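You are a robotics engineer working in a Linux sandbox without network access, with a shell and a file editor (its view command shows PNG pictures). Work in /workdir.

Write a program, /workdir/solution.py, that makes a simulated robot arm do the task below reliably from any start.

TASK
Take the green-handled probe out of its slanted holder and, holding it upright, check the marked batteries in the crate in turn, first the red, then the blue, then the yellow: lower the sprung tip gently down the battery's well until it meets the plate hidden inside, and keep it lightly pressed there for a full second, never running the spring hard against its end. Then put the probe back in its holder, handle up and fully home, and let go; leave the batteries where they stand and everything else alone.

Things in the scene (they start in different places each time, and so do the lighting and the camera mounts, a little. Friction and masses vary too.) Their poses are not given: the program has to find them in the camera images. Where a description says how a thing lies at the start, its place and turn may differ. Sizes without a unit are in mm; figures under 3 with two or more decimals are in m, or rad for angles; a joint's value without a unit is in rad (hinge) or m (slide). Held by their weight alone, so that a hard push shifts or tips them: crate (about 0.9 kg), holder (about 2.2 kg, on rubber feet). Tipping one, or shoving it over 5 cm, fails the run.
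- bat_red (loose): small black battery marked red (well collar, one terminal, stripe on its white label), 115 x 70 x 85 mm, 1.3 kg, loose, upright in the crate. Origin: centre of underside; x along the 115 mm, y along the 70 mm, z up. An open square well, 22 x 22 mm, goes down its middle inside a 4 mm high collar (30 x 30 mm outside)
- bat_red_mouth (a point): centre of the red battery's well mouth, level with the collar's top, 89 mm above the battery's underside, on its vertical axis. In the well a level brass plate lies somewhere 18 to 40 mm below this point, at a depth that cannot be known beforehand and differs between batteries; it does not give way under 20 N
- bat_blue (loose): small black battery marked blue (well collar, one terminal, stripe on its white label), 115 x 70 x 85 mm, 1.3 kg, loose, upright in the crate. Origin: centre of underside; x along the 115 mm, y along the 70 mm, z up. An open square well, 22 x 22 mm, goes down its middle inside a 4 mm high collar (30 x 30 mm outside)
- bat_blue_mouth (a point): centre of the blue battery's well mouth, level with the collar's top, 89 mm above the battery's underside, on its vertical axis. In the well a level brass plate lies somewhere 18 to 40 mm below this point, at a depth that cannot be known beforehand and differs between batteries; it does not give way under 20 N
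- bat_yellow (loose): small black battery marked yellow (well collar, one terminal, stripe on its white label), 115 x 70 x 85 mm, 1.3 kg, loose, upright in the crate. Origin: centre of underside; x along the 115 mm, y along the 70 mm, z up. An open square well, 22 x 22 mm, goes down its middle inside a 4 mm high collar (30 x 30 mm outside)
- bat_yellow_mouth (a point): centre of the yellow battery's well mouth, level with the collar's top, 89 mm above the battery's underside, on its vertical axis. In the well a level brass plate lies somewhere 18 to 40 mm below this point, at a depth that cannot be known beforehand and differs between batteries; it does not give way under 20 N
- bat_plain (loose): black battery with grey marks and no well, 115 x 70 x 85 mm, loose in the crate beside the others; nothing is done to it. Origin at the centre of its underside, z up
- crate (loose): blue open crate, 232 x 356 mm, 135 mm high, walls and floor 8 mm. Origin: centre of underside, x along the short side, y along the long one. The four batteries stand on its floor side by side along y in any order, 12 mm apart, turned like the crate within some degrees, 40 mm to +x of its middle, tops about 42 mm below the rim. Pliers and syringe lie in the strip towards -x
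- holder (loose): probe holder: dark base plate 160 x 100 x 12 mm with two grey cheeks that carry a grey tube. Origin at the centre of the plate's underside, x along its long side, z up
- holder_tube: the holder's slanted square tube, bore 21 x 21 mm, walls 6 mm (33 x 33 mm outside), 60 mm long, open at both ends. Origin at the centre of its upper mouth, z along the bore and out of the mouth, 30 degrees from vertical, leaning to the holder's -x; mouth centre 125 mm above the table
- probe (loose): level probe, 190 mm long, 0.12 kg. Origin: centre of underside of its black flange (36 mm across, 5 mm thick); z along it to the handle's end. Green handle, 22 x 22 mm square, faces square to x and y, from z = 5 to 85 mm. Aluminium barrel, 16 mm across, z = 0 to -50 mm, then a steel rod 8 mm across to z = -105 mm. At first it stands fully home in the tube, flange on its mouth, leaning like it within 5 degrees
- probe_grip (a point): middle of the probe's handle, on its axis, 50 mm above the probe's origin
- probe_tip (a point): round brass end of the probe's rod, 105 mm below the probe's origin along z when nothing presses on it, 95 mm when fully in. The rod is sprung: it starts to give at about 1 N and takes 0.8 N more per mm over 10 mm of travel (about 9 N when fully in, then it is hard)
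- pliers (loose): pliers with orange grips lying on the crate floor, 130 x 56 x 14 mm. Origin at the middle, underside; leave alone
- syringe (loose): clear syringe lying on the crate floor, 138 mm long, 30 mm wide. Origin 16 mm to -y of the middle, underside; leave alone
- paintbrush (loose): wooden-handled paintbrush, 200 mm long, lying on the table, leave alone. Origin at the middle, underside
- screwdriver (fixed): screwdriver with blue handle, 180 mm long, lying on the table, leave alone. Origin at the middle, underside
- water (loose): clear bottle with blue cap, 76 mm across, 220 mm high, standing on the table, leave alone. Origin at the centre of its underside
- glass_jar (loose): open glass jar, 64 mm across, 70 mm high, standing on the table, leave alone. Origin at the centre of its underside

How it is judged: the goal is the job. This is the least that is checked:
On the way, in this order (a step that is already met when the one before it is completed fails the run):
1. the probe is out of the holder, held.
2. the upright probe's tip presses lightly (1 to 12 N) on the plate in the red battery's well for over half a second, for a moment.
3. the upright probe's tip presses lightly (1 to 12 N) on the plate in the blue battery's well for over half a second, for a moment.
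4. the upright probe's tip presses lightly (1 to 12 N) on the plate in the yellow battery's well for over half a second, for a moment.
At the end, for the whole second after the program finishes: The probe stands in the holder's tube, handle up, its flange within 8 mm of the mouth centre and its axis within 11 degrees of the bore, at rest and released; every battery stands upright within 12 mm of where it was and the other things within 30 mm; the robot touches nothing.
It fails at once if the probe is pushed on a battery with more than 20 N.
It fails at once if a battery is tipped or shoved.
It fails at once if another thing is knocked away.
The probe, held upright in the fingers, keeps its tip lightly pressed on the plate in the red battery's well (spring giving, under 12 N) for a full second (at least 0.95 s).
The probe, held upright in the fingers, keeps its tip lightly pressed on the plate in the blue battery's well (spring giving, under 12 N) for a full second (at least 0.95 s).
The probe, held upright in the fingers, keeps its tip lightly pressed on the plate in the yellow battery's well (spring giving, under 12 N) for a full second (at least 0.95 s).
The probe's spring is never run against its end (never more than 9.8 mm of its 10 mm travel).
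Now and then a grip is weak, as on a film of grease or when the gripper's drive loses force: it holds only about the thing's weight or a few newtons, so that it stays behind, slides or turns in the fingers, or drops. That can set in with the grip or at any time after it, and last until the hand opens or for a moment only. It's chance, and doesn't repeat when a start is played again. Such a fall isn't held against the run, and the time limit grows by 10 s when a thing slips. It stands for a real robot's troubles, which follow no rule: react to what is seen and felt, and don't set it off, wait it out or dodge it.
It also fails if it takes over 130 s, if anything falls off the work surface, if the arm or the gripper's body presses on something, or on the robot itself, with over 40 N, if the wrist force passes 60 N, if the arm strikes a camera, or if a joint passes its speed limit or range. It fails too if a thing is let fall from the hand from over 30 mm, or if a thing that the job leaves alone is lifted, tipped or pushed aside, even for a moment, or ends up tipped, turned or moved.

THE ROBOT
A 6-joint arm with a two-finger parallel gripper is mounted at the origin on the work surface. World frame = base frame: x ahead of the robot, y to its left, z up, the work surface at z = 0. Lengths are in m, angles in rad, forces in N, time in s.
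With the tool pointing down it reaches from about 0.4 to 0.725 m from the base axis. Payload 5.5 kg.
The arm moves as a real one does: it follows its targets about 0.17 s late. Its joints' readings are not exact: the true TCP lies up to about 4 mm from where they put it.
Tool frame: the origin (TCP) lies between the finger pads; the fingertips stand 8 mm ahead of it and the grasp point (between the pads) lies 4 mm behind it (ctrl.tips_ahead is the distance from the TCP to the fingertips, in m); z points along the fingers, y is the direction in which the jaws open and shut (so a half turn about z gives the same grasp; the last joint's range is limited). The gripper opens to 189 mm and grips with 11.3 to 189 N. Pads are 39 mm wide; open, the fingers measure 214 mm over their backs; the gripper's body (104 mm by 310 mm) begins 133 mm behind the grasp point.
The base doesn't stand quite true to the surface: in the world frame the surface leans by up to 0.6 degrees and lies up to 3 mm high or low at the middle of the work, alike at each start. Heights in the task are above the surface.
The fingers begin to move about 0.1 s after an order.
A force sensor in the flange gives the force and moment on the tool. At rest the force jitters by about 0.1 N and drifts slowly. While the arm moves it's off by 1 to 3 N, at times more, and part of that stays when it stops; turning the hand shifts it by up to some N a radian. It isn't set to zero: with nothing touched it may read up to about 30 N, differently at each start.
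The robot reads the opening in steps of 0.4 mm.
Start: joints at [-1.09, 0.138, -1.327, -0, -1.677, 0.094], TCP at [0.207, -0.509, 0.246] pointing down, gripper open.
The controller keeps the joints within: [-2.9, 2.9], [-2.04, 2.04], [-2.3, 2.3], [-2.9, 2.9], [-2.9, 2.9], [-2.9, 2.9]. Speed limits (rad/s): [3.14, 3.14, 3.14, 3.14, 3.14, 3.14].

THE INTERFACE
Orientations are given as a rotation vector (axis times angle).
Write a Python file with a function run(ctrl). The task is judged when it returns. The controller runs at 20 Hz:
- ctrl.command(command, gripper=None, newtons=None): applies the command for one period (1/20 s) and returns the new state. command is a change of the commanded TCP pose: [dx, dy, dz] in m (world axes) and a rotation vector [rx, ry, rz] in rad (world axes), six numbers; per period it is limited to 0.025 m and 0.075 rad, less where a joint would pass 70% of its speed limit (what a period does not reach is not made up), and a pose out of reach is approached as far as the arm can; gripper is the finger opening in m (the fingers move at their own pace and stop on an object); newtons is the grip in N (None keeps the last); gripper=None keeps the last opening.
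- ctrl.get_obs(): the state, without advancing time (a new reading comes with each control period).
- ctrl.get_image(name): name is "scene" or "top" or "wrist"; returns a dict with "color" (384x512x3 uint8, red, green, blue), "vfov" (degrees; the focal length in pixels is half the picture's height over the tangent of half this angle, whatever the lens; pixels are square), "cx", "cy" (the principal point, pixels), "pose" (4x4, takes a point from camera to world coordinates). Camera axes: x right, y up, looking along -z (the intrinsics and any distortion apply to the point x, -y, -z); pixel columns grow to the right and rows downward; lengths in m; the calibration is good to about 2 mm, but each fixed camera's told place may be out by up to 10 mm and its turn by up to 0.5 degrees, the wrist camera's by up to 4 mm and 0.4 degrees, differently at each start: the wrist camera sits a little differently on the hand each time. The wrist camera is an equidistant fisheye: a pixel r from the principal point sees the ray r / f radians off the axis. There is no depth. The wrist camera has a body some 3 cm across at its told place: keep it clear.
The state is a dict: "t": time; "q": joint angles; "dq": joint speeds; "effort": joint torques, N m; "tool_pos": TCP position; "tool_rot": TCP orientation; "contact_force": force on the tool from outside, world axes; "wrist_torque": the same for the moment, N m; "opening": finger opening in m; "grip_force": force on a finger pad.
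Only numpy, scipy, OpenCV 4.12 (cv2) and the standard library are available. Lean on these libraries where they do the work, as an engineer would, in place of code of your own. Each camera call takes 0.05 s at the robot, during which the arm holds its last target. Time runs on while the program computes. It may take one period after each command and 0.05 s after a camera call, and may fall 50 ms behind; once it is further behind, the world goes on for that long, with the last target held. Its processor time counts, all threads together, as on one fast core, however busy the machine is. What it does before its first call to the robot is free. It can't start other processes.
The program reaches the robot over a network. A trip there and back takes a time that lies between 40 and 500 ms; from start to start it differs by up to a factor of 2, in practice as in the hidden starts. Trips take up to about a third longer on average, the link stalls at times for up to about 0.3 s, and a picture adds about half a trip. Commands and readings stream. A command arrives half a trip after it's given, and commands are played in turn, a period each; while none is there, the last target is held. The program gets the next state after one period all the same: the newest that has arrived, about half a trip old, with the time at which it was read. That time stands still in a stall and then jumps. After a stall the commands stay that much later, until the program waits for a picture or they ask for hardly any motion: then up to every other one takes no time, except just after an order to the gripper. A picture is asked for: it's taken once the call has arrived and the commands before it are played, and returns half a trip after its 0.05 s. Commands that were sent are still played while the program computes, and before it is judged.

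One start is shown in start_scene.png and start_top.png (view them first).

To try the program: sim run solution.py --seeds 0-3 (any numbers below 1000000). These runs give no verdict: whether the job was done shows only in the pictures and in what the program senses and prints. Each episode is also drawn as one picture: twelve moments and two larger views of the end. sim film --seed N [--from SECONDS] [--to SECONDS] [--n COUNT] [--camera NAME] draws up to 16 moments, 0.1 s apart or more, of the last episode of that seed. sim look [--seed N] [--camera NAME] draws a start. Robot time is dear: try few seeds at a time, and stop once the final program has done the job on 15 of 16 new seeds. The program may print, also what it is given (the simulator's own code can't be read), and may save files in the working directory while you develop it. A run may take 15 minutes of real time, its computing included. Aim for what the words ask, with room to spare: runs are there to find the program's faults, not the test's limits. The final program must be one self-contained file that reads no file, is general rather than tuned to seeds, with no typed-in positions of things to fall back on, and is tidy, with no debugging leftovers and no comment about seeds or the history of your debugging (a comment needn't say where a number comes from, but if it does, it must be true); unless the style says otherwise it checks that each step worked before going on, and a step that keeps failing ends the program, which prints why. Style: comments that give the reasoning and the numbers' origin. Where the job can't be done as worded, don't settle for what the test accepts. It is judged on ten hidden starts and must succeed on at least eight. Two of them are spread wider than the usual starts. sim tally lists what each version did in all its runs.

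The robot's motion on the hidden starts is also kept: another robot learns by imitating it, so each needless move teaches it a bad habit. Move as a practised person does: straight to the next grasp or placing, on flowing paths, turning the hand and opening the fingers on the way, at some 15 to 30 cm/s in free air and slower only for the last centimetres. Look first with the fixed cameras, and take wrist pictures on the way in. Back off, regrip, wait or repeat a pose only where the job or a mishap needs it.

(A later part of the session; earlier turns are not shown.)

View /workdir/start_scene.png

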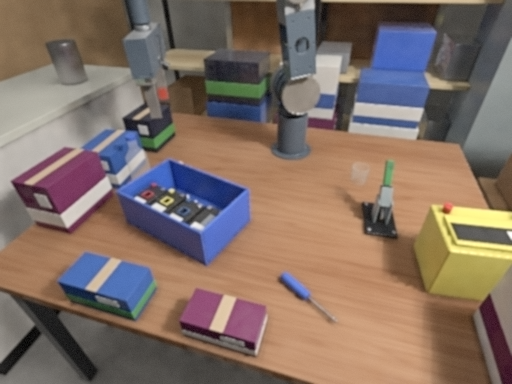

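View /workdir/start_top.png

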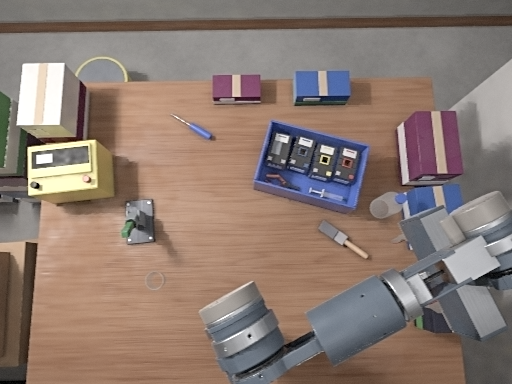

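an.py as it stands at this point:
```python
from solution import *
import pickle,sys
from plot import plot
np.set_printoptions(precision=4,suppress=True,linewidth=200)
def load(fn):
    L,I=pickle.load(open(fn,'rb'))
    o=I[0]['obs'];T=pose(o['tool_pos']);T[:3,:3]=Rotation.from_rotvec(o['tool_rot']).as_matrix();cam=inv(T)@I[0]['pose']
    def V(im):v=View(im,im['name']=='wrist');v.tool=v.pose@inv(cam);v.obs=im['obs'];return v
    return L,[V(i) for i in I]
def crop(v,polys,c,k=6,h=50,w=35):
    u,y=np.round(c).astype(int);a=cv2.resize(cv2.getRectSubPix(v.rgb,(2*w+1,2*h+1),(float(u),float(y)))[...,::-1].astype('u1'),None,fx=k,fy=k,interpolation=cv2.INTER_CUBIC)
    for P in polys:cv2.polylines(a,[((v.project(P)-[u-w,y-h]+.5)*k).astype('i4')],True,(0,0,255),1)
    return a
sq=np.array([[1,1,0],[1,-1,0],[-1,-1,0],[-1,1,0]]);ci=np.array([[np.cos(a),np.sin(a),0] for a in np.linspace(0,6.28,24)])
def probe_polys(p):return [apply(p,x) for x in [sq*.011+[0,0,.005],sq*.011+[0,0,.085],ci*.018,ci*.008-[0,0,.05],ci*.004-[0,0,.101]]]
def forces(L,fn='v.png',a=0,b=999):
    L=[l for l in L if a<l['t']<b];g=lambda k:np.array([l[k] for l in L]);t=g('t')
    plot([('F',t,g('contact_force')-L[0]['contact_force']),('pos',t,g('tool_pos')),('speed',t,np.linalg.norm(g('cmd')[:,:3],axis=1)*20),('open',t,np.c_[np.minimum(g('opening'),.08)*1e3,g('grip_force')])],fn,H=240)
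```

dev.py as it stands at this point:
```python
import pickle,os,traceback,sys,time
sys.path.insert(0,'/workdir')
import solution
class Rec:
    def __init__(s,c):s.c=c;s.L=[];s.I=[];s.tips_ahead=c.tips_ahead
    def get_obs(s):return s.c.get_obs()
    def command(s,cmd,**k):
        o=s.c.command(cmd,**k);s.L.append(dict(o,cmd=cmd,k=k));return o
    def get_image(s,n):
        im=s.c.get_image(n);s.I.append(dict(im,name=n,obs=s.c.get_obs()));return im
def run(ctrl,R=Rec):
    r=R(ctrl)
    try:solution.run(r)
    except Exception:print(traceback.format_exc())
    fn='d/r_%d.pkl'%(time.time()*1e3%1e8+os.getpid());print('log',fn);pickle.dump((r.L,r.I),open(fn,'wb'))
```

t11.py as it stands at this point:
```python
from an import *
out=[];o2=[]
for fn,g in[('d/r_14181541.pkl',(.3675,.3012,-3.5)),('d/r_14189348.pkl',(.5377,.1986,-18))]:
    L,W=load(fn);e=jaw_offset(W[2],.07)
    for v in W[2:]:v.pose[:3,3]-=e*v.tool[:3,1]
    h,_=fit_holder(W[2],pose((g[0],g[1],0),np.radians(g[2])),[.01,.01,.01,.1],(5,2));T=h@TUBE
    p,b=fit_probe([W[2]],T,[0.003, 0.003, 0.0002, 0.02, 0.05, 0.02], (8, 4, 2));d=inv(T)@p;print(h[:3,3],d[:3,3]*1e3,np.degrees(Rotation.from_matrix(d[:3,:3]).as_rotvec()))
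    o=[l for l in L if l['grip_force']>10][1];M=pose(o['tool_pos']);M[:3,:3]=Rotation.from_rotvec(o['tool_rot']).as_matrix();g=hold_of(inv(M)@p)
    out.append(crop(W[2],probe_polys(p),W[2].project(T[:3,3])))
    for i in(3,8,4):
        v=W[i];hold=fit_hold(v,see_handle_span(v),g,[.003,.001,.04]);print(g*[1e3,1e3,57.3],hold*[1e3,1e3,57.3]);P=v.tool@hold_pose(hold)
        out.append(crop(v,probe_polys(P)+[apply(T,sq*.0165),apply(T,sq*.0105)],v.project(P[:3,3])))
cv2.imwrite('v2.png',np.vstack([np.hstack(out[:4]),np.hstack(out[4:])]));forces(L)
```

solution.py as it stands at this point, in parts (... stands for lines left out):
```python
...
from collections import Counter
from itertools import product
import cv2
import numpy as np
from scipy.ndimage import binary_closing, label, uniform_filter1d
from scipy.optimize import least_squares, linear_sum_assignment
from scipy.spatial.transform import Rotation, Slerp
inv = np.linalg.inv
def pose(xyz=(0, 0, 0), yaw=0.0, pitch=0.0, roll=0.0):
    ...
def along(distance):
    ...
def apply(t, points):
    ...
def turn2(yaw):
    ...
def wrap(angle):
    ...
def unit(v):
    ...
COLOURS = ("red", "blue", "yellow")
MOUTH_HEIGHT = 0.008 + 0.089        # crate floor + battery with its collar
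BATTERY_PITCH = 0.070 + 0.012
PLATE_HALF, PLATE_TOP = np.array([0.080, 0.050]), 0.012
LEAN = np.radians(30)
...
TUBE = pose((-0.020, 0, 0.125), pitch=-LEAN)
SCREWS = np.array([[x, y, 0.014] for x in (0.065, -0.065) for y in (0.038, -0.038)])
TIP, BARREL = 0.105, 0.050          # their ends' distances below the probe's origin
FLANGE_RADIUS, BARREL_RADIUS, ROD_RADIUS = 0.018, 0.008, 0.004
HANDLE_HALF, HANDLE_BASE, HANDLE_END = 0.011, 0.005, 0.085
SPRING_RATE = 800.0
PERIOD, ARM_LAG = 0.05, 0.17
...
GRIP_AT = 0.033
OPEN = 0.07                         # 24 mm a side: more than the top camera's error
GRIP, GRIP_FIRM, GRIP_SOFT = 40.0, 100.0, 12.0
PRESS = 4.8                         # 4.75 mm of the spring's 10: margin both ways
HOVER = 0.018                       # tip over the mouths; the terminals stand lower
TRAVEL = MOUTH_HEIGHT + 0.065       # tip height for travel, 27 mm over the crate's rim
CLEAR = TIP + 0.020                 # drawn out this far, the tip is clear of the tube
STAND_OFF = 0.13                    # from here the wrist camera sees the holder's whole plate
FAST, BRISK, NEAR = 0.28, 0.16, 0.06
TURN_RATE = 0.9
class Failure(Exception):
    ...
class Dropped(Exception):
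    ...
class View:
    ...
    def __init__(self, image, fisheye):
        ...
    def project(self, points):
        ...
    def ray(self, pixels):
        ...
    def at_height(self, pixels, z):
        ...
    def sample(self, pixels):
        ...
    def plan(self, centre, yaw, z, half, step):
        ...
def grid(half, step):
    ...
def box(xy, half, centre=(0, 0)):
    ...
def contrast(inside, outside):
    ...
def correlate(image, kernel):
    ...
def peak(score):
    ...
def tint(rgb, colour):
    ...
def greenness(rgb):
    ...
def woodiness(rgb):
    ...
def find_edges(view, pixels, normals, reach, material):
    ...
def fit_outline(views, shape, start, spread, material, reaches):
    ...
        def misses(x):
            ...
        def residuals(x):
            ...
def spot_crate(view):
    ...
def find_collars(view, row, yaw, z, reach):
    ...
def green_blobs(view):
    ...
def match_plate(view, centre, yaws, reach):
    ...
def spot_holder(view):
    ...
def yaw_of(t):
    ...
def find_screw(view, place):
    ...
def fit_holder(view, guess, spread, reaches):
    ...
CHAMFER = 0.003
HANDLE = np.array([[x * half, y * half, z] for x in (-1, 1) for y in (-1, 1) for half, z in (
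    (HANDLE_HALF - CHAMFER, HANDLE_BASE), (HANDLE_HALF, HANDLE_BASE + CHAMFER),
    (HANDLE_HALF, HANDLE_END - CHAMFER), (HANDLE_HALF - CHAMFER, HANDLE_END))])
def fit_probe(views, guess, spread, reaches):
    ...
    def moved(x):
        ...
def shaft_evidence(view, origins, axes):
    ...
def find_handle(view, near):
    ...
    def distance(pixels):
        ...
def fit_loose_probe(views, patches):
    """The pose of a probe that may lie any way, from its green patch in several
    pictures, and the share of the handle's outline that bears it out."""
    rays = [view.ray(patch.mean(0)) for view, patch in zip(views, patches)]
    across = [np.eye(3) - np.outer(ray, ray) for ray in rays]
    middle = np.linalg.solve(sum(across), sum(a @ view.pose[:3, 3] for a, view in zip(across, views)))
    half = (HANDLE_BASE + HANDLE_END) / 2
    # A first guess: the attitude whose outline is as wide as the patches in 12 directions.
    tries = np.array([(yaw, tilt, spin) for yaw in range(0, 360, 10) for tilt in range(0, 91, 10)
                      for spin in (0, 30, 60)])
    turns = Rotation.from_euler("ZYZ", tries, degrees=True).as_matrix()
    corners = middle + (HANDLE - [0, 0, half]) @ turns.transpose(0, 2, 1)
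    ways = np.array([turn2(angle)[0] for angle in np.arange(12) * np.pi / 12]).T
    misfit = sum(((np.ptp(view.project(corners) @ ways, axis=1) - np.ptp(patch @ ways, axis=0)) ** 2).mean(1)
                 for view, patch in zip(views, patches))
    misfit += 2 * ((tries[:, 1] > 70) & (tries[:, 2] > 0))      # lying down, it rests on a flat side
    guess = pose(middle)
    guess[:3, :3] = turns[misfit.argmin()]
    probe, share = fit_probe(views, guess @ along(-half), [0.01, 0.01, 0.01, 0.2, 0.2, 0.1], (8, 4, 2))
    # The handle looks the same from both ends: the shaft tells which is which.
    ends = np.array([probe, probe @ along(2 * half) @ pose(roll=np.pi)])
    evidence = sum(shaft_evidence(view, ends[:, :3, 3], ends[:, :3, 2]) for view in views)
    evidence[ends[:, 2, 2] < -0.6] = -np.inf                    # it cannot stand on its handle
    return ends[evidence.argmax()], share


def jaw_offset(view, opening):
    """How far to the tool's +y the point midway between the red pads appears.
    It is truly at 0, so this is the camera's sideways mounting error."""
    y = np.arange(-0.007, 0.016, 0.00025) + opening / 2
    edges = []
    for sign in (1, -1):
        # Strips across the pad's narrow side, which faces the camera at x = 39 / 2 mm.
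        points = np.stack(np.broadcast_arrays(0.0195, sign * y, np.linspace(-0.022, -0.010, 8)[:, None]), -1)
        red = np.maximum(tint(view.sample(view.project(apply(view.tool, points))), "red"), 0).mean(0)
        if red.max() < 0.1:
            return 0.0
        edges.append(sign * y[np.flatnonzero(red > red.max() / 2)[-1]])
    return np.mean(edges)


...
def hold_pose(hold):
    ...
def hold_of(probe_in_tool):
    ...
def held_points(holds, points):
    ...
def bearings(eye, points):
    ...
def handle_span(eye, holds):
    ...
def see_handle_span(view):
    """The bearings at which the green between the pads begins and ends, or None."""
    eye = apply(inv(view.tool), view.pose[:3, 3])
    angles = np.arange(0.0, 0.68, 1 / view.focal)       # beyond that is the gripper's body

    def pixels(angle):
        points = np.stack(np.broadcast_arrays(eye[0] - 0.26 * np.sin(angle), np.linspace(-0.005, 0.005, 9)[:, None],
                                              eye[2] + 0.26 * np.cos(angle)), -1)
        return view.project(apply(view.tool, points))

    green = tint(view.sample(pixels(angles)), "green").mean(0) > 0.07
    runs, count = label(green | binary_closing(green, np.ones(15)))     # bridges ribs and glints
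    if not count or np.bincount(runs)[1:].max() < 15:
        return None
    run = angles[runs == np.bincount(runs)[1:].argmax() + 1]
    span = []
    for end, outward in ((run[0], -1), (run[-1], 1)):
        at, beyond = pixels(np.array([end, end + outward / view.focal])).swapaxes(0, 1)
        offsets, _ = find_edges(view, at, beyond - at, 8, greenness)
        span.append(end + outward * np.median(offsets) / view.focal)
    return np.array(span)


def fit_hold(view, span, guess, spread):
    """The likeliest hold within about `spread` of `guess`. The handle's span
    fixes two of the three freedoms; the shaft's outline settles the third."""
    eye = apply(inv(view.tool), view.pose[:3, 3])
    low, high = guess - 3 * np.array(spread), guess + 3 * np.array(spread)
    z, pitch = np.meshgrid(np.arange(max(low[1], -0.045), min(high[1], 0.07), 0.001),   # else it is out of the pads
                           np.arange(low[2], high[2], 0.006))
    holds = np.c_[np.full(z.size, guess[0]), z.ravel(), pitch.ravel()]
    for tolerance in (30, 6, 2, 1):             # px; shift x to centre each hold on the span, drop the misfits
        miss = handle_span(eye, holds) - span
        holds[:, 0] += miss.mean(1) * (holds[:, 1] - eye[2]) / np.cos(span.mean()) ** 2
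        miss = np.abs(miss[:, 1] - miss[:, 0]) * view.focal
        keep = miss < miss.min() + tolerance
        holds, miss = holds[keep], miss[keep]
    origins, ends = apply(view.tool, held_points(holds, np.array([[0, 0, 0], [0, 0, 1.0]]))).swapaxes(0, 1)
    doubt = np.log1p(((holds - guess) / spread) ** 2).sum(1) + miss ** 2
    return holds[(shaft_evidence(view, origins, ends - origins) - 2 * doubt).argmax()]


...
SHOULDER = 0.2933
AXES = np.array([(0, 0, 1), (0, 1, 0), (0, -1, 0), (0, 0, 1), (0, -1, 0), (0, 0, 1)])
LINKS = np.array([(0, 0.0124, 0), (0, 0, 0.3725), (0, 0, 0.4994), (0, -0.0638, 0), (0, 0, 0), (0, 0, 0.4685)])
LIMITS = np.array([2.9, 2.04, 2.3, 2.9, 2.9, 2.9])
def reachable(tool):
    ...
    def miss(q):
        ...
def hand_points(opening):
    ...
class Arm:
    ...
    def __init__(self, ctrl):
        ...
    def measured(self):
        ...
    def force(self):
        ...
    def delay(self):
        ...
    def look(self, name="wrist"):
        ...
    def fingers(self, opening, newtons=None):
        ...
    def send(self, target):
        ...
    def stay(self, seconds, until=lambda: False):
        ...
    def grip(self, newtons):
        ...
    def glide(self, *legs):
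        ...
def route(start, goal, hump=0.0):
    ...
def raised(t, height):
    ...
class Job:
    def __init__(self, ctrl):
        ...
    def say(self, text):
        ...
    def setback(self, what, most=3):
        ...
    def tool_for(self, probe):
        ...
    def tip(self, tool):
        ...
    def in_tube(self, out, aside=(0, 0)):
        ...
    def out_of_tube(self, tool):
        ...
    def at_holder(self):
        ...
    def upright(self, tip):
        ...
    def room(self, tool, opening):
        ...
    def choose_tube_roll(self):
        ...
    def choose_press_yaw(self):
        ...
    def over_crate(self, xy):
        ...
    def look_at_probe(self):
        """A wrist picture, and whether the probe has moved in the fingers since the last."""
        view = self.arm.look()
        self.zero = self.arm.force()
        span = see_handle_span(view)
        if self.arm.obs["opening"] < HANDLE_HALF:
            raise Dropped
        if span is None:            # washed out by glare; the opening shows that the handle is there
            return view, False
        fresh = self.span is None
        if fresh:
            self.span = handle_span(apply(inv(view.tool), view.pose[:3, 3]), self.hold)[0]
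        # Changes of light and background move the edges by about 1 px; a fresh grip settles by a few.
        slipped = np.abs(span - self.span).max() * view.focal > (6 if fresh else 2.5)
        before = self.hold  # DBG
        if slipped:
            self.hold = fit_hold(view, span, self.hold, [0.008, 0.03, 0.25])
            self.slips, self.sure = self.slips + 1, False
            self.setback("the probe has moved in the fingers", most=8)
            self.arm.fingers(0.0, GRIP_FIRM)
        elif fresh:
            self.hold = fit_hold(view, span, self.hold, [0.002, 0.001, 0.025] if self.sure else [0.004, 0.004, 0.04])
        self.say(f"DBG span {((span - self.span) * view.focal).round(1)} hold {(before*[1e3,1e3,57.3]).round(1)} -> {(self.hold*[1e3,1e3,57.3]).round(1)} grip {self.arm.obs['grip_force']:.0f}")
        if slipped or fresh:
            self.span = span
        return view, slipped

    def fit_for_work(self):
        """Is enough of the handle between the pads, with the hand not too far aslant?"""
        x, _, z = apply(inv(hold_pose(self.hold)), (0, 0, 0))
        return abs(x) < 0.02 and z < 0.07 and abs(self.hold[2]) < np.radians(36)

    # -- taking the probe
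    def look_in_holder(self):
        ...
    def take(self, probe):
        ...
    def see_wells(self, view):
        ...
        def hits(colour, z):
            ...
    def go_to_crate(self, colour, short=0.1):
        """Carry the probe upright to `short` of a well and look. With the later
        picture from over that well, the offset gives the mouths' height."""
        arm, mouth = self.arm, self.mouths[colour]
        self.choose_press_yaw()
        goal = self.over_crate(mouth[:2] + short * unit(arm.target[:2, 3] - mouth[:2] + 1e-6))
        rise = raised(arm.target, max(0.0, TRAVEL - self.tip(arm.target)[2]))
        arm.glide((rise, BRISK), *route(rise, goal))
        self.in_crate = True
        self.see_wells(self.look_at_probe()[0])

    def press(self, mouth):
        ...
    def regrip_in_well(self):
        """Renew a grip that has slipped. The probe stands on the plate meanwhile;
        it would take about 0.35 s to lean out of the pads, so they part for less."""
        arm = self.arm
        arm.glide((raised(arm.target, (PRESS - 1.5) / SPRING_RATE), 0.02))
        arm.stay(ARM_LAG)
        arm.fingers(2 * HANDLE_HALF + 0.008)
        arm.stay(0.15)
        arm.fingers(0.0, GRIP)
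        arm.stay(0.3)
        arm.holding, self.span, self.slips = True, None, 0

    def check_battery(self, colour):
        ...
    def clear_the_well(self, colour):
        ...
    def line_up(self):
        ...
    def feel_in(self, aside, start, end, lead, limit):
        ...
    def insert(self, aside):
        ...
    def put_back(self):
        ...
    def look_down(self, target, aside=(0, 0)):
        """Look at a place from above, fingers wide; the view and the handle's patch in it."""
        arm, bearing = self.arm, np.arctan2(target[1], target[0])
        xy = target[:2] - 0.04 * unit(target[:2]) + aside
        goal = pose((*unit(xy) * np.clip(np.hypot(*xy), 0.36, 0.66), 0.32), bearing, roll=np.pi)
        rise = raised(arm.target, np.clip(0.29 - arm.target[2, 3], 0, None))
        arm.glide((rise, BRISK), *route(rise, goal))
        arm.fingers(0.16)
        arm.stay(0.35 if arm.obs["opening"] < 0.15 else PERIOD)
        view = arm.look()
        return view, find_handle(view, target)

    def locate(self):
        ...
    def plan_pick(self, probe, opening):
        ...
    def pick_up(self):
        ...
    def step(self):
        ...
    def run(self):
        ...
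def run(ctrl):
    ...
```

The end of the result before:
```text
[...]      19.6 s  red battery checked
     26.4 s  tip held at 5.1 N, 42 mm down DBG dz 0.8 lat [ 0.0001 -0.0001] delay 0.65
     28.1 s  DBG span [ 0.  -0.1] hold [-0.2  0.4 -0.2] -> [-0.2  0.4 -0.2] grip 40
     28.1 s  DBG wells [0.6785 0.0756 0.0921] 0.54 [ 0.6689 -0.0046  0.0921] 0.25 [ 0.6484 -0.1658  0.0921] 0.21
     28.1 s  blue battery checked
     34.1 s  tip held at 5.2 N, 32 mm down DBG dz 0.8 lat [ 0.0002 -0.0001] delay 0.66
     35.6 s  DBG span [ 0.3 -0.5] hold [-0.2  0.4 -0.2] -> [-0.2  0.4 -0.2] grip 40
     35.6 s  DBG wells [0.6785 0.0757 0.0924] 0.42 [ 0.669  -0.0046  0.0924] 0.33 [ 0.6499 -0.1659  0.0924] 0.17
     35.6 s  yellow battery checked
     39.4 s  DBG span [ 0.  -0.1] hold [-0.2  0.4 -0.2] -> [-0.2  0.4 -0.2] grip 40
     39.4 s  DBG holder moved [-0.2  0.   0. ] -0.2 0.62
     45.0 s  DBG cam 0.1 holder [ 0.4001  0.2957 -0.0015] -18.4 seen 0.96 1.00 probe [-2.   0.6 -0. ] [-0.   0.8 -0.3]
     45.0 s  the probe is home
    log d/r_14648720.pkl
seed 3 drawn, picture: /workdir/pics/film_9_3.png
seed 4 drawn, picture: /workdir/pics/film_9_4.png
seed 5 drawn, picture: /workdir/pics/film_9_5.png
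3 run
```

```bash
cd /workdir; cat > hands.py <<'E'
from an import *
rows=[]
for fn in sys.argv[1:]:
    L,W=load(fn);r=[]
    for v in W:
        if v.fisheye and v.obs['opening']<.035:
            a=crop(v,[],(268,238),k=3,h=62,w=30);t=cv2.resize(np.clip(tint(v.rgb,'green')[176:301,255:282]*600+60,0,255).astype('u1'),None,fx=2,fy=3);r.append(np.hstack([a,np.dstack([t]*3)]))
    r=(r+[r[0]*0]*8)[:8];rows.append(np.hstack(r))
cv2.imwrite('v.png',np.vstack(rows))
E
python3 hands.py d/r_14674857.pkl d/r_14644618.pkl d/r_14648720.pkl
```

View /workdir/v.png

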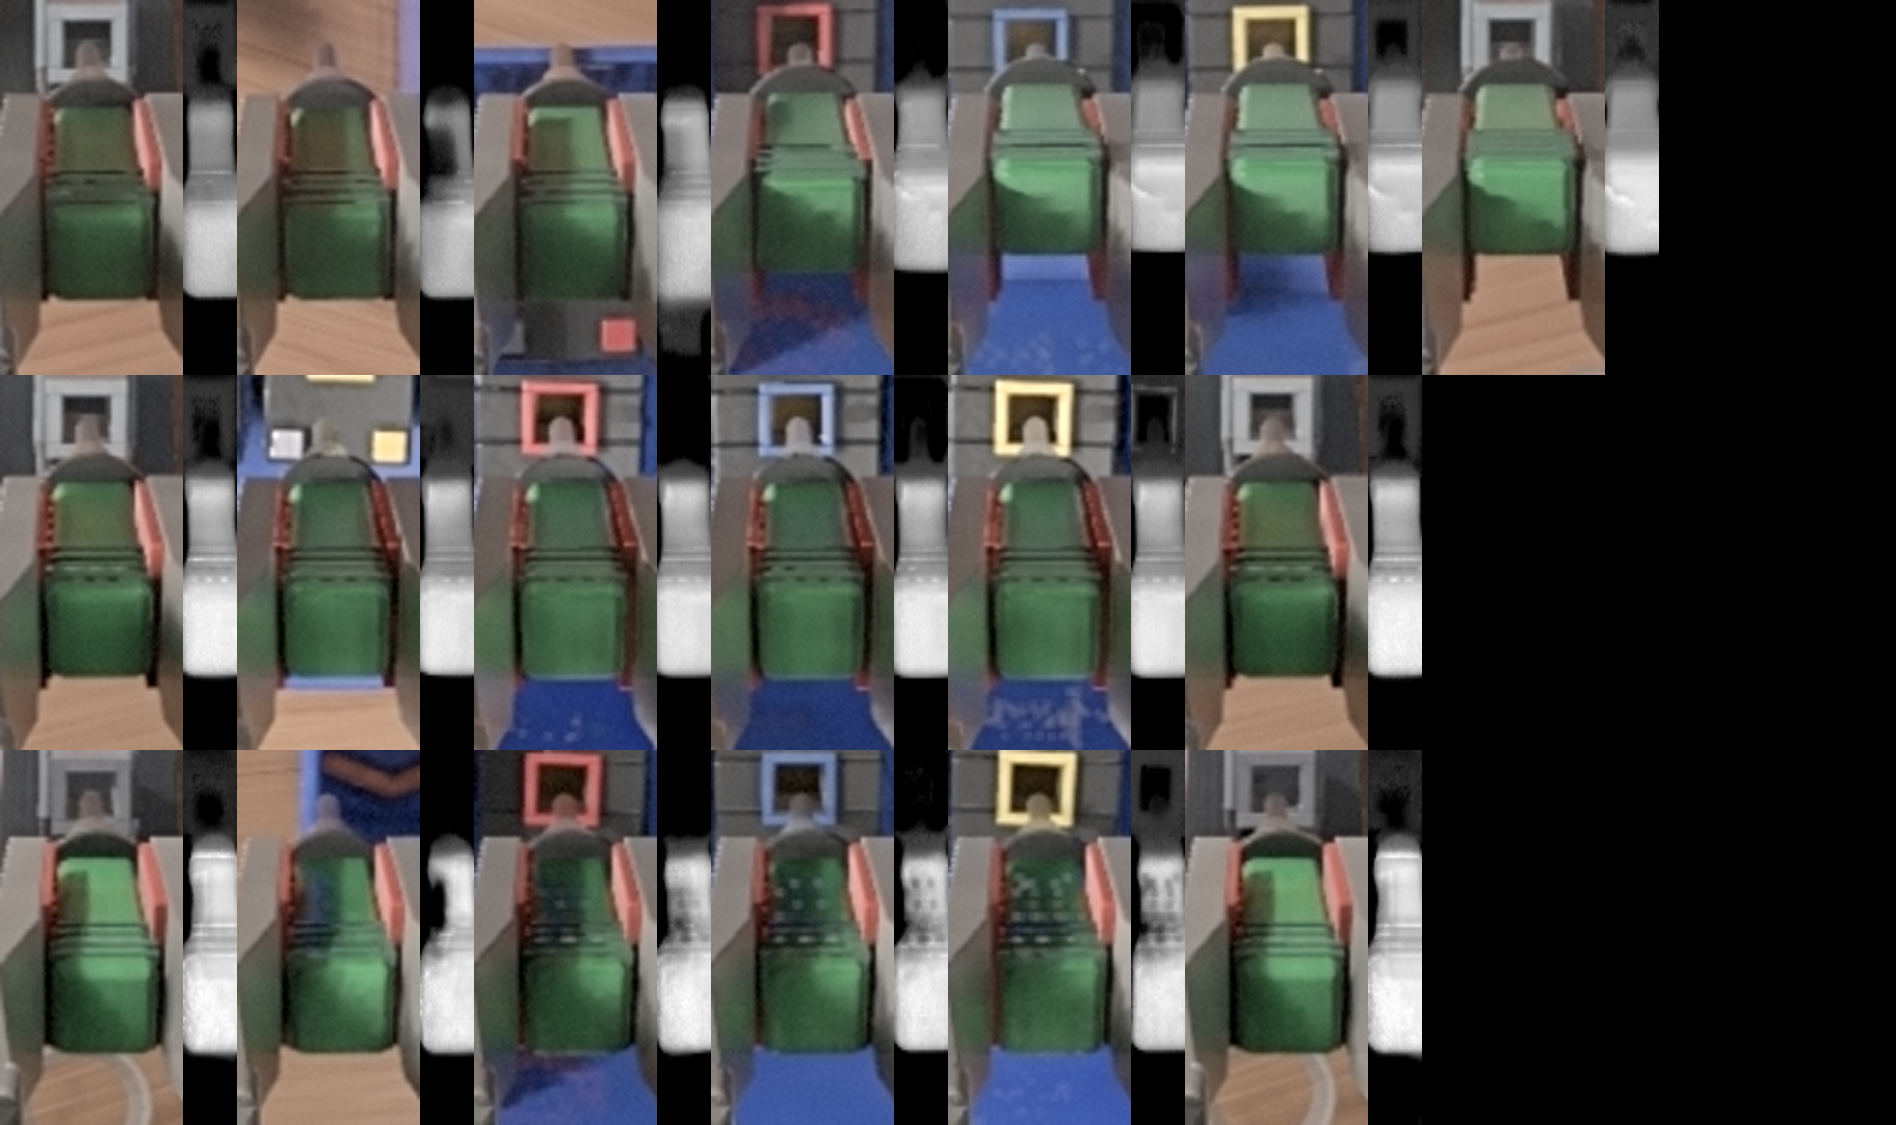

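```bash
cd /workdir; python3 - <<'E'
s=open('solution.py').read()
def rep(a,b):
    global s
    assert s.count(a)==1,a
    s=s.replace(a,b)
def between(a,b,new):
    global s
    i=s.index(a);j=s.index(b,i) if b else len(s);s=s[:i]+new+s[j:]
rep('''    green = tint(view.sample(pixels(angles)), "green").mean(0) > 0.07
    runs, count = label(green | binary_closing(green, np.ones(15)))     # bridges ribs and glints
''','''    # Seen at a glance the handle's side mirrors the table or the crate, over up
    # to 40 px; its rounded base and its end stay green, so such gaps are bridged.
    green = np.percentile(tint(view.sample(pixels(angles)), "green"), 75, axis=0) > 0.08
    runs, count = label(binary_closing(np.pad(green, 25), np.ones(45))[25:-25])
''')
rep("for tolerance in (30, 6, 2, 1):   ","for tolerance in (30, 8, 3, 1.5): ")
rep(".sum(1) + miss ** 2",".sum(1) + miss ** 2 / 2")
between('''        fresh = self.span is None
''','''    def fit_for_work''','''        fresh, before = self.span is None, self.hold
        if fresh:
            self.span = handle_span(apply(inv(view.tool), view.pose[:3, 3]), self.hold)[0]
        # Light and background move the handle's end by about 1 px and its base by
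        # more; a fresh grip also settles by a few.
        base, end = np.abs(span - self.span) * view.focal
        moved = end > (6 if fresh else 2.2)
        if moved or base > 6:
            holds = np.array([before, fit_hold(view, span, before, [0.008, 0.03, 0.25])])
            moved = moved or np.diff(hold_evidence(view, holds))[0] > 3
            self.hold = holds[int(moved)]
        elif fresh:
            self.hold = fit_hold(view, span, before, [0.002, 0.001, 0.025] if self.sure else [0.004, 0.004, 0.04])
        # A probe just gripped outside the holder is expected to sit askew, but not to slide out.
        slipped = moved and (self.sure or not fresh or self.hold[1] - before[1] > 0.012)
        self.say(f"DBG span {((span - self.span) * view.focal).round(1)} hold {(before*[1e3,1e3,57.3]).round(1)} -> {(self.hold*[1e3,1e3,57.3]).round(1)} grip {self.arm.obs['grip_force']:.0f}")
        if moved or fresh:
            self.span = span
        if slipped:
            self.slips, self.sure = self.slips + 1, False
            self.setback("the probe has moved in the fingers", most=8)
            self.arm.fingers(0.0, GRIP_FIRM)
        return view, slipped

''')
rep('''    origins, ends = apply(view.tool, held_points(holds, np.array([[0, 0, 0], [0, 0, 1.0]]))).swapaxes(0, 1)
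''','')
rep("(shaft_evidence(view, origins, ends - origins) - 2 * doubt)","(hold_evidence(view, holds) - 2 * doubt)")
rep("def fit_hold(",'''def hold_evidence(view, holds):
    origins, ends = apply(view.tool, held_points(holds, np.array([[0, 0, 0], [0, 0, 1.0]]))).swapaxes(0, 1)
    return shaft_evidence(view, origins, ends - origins)


def fit_hold(''')
rep("arm.holding, self.span, self.slips = True, None, 0","arm.holding, self.span, self.slips, self.sure = True, None, 0, False")
open('solution.py','w').write(s)
E
cat > t13.py <<'E'
from an import *
for fn in ['d/r_14674857.pkl','d/r_14644618.pkl','d/r_14648720.pkl','d/r_14181541.pkl','d/r_14189348.pkl']:
    L,W=load(fn);e=jaw_offset(W[2],.07);print(fn)
    for v in W[3:-1]:
        v.pose[:3,3]-=e*v.tool[:3,1];sp=see_handle_span(v);h=fit_hold(v,sp,np.array([0,.01,-.1]),[.008,.03,.25]);print((sp*v.focal).round(1),(h*[1e3,1e3,57.3]).round(1),hold_evidence(v,np.array([h,h+[0,0,.1],h-[0,0,.1]])).round(1))
E
python3 t13.py
cat >> dev.py <<'E'
def faulty(pic,after,periods,opening=.032):
    class F(Rec):
        n=0;done=False
        def get_image(s,n):s.n=0;return Rec.get_image(s,n)
        def command(s,cmd,**k):
            if len(s.I)==pic+1 and not s.done:
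                if s.n==after:k=dict(gripper=opening);print('FAULT at',s.c.get_obs()['t'])
                if s.n==after+periods:k=dict(gripper=0.);s.done=True
                s.n+=1
            return Rec.command(s,cmd,**k)
    return lambda c:run(c,F)
E
mk(){ printf "import sys;sys.path.insert(0,'/workdir')\nimport dev\nrun=dev.faulty($2)\n" > $1.py; }; mk f1 3,14,8; sim run f1.py --seeds 0
```

```text
d/r_14674857.pkl
[ 99.1 163.1] [-3.3  9.   0.5] [25.2  3.8  2.8]
[ 99. 163.] [-2.   6.  -0.2] [12.6 -9.2  5.1]
[ 99.  162.8] [-3.1  9.   0.5] [22.6  2.3  4.8]
[ 94.2 153.7] [ 2.6  8.  -1.9] [15.2  6.6 -0.1]
[ 91.4 148. ] [ 5.7  8.  -3.3] [13.2 10.  -0.7]
[ 91.3 148. ] [ 5.  10.  -3.3] [15.2  8.6 -0.4]
[ 91.3 148.2] [-6.4 42.   2.9] [15.9  9.4  4.7]
d/r_14644618.pkl
[ 99.3 163.8] [-5.5 14.   1.8] [26.4  4.7  2.2]
[ 97.4 163.7] [0.3 2.  0.8] [11.3  0.   8.6]
[ 97.4 164.4] [ 4.6 -9.  -0.6] [22.1 12.9  8.1]
[ 97.4 164.5] [ 4.6 -9.  -0.6] [24.1  8.3  7.4]
[ 97.4 164.5] [0.8 0.  0.1] [24.6 19.4  5.7]
[ 99.2 163.8] [-4.1 11.   2.2] [22.8  6.2  5.8]
d/r_14648720.pkl
[ 99.2 164.3] [-5.7 14.   1.8] [24.1  4.8 12.5]
[ 99.3 164.2] [-3.4  8.   0.5] [20.3 13.6  7.2]
[ 99.2 163.2] [-2.5  7.   0.5] [19.2 11.2  8.1]
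[ 99.3 164.2] [-1.6  4.   0.5] [18.5 12.6  7.1]
[ 99.2 163.8] [-2.7  7.   0.5] [22.4 13.8  7.8]
[ 99.2 164.2] [-14.8  37.    7. ] [23.5 -3.1 16.3]
d/r_14181541.pkl
[100.2 166.9] [-2.7  3.   0.1] [25.4  2.5  4.6]
[100.3 166.1] [-3.3  5.   0.1] [17.1 -1.9  2.1]
[100.2 165.9] [-3.2  5.   0.1] [24.9  8.9  1.5]
[100.3 165.9] [-1.1  0.  -0.2] [21.4 10.6  4.6]
[100.3 165.9] [-3.2  5.   0.1] [28.3 15.7  1.1]
[100.2 166.5] [-3.8  6.   0.5] [24.5  4.3  2.8]
d/r_14189348.pkl
[ 99.3 166.9] [-0.5 -1.   0.5] [27.6 10.7  5.3]
[ 99.3 166.9] [-0.9  0.   0.5] [23.7 -2.6  5.3]
[ 99.3 166.9] [-0.5 -1.   0.5] [29.7 15.8  1.4]
[ 99.3 166.9] [-0.4 -1.   0.8] [29.8 18.4  4.6]
[ 99.3 166.5] [-0.3 -1.   0.5] [32.4 20.5  3.7]
[ 99.2 166.9] [-0.5 -1.   0.5] [27.3 13.1  4.9]
seed 0: ran (17.37 s, 0.45 s of it while the program computed)
  peaks (forces smoothed over 0.04 s; joint_speed as a share of its limit): {'wrist_N': 5.79, 'joint_speed': 0.41}
  printed:
      5.3 s  DBG cam 0.9 holder [ 0.4302  0.328  -0.    ] 9.5 seen 0.93 0.93 probe [-1.7 -1.3 -0. ] [ 0.1  0.9 -0.2]
      9.7 s  DBG span [-0.1  0.3] hold [-0.3  0.4 -0.9] -> [-0.2  0.4 -0.4] grip 40
    FAULT at 10.425
     11.4 s  the probe is not in the fingers
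     11.4 s  the probe is not in the holder
     15.8 s  DBG located [0.3336 0.1594 0.0363] axis [-0.816  0.417 -0.4  ] x [ 0.31 -0.26 -0.91] share 0.98
    Stopped: the probe lies where the hand cannot get at it
    log d/r_14750958.pkl
seed 0 drawn, picture: /workdir/pics/film_10_0.png
1 run
```

```bash
cd /workdir; sed -i 's|doubt = np.log1p(((holds - guess) / spread) \*\* 2).sum(1)|doubt = (((holds - guess) / spread) ** 2).sum(1)|; s/\[0.008, 0.03, 0.25\]/[0.006, 0.03, 0.25]/' solution.py; sed -i 's/\[.008,.03,.25\]/[.006,.03,.25]/' t13.py; python3 t13.py | cut -c1-40 | paste - - - -
cat > loc.py <<'E'
from an import *
L,W=load(sys.argv[1]);ids=list(map(int,sys.argv[2].split(',')));e=jaw_offset(W[2],.07);near=np.array(eval(sys.argv[3]))
vs=[W[i] for i in ids]
for v in vs:v.pose[:3,3]-=e*v.tool[:3,1]
ps=[find_handle(v,near) for v in vs];p,sh=fit_loose_probe(vs,ps);print(p,sh,[v.pose[:3,3] for v in vs])
cv2.imwrite('v.png',np.vstack([np.hstack([v.rgb[...,::-1].astype('u1') for v in vs]),np.hstack([crop(v,probe_polys(p),v.project(p[:3,3]),k=3,h=85,w=85)[:512,:512] for v in vs])]))
E
python3 loc.py d/r_14750958.pkl 4,5,6 .33,.16,.03
```

View /workdir/v.png

```text
d/r_14674857.pkl	[ 99.1 163.1] [-3.3  9.   0.5] [25.2  3.	[ 99. 163.] [-2.   6.  -0.2] [12.6 -9.2 	[ 99.  162.8] [-3.1  9.   0.5] [22.6  2.
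[ 94.2 153.7] [ 2.6  8.  -1.9] [15.2  6.	[ 91.4 148. ] [ 5.3  9.  -3.3] [13.1  9.	[ 91.3 148. ] [ 5.  10.  -3.3] [15.2  8.	[ 91.3 148.2] [ 3.1 15.  -2.6] [13.7  4.
d/r_14644618.pkl	[ 99.3 163.8] [-5.5 14.   1.8] [26.4  4.	[ 97.4 163.7] [0.3 2.  0.8] [11.3  0.   	[ 97.4 164.4] [ 4.6 -9.  -0.6] [22.1 12.
[ 97.4 164.5] [ 3.2 -6.  -0.6] [23.7 11.	[ 97.4 164.5] [0.8 0.  0.1] [24.6 19.4  	[ 99.2 163.8] [-4.1 11.   2.2] [22.8  6.	d/r_14648720.pkl
[ 99.2 164.3] [-4.5 11.   1.1] [23.7  5.	[ 99.3 164.2] [-3.4  8.   0.5] [20.3 13.	[ 99.2 163.2] [-2.5  7.   0.5] [19.2 11.	[ 99.3 164.2] [-1.6  4.   0.5] [18.5 12.
[ 99.2 163.8] [-2.7  7.   0.5] [22.4 13.	[ 99.2 164.2] [-2.9  7.   0.5] [17.4  6.	d/r_14181541.pkl	[100.2 166.9] [-2.7  3.   0.1] [25.4  2.
[100.3 166.1] [-3.3  5.   0.1] [17.1 -1.	[100.2 165.9] [-3.2  5.   0.1] [24.9  8.	[100.3 165.9] [-1.1  0.  -0.2] [21.4 10.	[100.3 165.9] [-3.2  5.   0.1] [28.3 15.
[100.2 166.5] [-3.8  6.   0.5] [24.5  4.	d/r_14189348.pkl	[ 99.3 166.9] [-0.5 -1.   0.5] [27.6 10.	[ 99.3 166.9] [-0.9  0.   0.5] [23.7 -2.
[ 99.3 166.9] [-0.5 -1.   0.5] [29.7 15.	[ 99.3 166.9] [-0.4 -1.   0.8] [29.8 18.	[ 99.3 166.5] [-0.3 -1.   0.5] [32.4 20.	[ 99.2 166.9] [-0.5 -1.   0.5] [27.3 13.
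[[ 0.315  -0.4846 -0.8161  0.3336]
 [-0.2596 -0.871   0.417   0.1594]
 [-0.9129  0.0805 -0.4002  0.0363]
 [ 0.      0.      0.      1.    ]] 0.9801587301587301 [array([0.4849, 0.0956, 0.558 ]), array([0.4191, 0.1743, 0.5578]), array([0.3938, 0.2456, 0.5547])]
```

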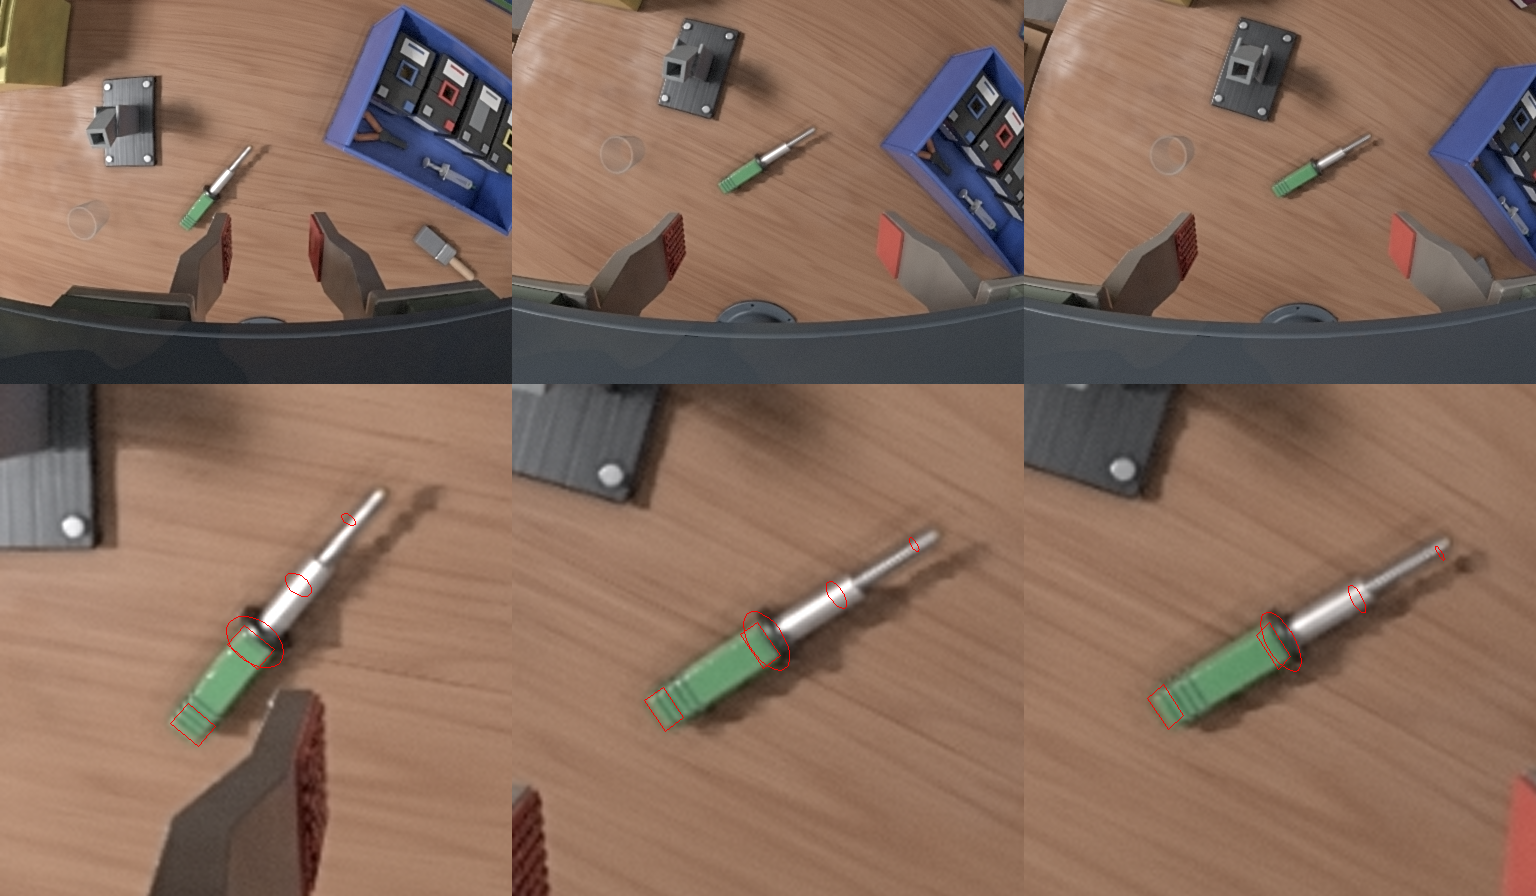

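```bash
cd /workdir; python3 - <<'E'
s=open('solution.py').read()
def rep(a,b):
    global s
    assert s.count(a)==1,a
    s=s.replace(a,b)
def between(a,b,new):
    global s
    i=s.index(a);j=s.index(b,i) if b else len(s);s=s[:i]+new+s[j:]
between("    # The handle looks the same from both ends","def jaw_offset",'''    if probe[2, 2] > 0.7:                                       # standing in a well or in the tube
        return probe, share
    # Lying down, the handle looks the same from both ends and hardly shows its
    # slope. The long shaft shows both.
    middle, heading = apply(probe, (0, 0, half)), np.arctan2(probe[1, 2], probe[0, 2])
    lying = np.array([pose(middle, heading + end + veer, tilt) @ along(-half) for end in (0, np.pi)
                      for veer in np.radians([-2, -1, 0, 1, 2]) for tilt in np.radians(np.arange(46, 125))])
    evidence = sum(shaft_evidence(view, lying[:, :3, 3], lying[:, :3, 2]) for view in views)
    fits = [fit_probe(views, lying[evidence.argmax()] @ pose(yaw=spin), [0.005, 0.005, 0.005, 0.003, 0.003, 0.05],
                      (4, 2)) for spin in np.radians([0, 25, -25, 45])]
    print("DBG", [round(f[1], 2) for f in fits])
    return max(fits, key=lambda fit: fit[1] + 0.1 * abs(fit[0][2, 0]))      # flat side down, if in doubt


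''')
rep('''        arm.glide((rise, BRISK), *route(rise, goal))
        arm.fingers(0.16)
        arm.stay(0.35 if arm.obs["opening"] < 0.15 else PERIOD)
''','''        arm.fingers(0.13)
        arm.glide((rise, BRISK), *route(rise, goal))
''')
rep("0.36, 0.66","0.3, 0.66")
open('solution.py','w').write(s)
E
python3 loc.py d/r_14750958.pkl 4,5,6 .33,.16,.03; sim run f1.py --seeds 0
```

View /workdir/v.png

```text
DBG [np.float64(0.81), np.float64(0.82), np.float64(0.6), np.float64(0.75)]
[[-0.031  -0.5003 -0.8653  0.3337]
 [-0.3302 -0.812   0.4813  0.1547]
 [-0.9434  0.3006 -0.14    0.0116]
 [ 0.      0.      0.      1.    ]] 0.8214285714285714 [array([0.4849, 0.0956, 0.558 ]), array([0.4191, 0.1743, 0.5578]), array([0.3938, 0.2456, 0.5547])]
seed 0: ran (17.48 s, 0.88 s of it while the program computed)
  peaks (forces smoothed over 0.04 s; joint_speed as a share of its limit): {'wrist_N': 5.55, 'joint_speed': 0.41}
  printed:
      5.3 s  DBG cam 0.9 holder [4.302e-01 3.279e-01 1.000e-04] 9.4 seen 0.91 0.96 probe [-1.8 -1.5 -0. ] [-0.2  0.9 -0.3]
      9.9 s  DBG span [0.7 1. ] hold [-0.3  0.4 -1. ] -> [-0.9  0.4 -0.8] grip 40
    FAULT at 10.625
     11.6 s  the probe is not in the fingers
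     11.6 s  the probe is not in the holder
    DBG [np.float64(0.92), np.float64(0.71), np.float64(0.73), np.float64(0.76)]
     15.7 s  DBG located [0.3532 0.1573 0.0143] axis [-0.91   0.397 -0.122] x [ 0.12 -0.04 -0.99] share 0.92
    Stopped: the probe lies where the hand cannot get at it
    log d/r_14803604.pkl
seed 0 drawn, picture: /workdir/pics/film_11_0.png
1 run
```

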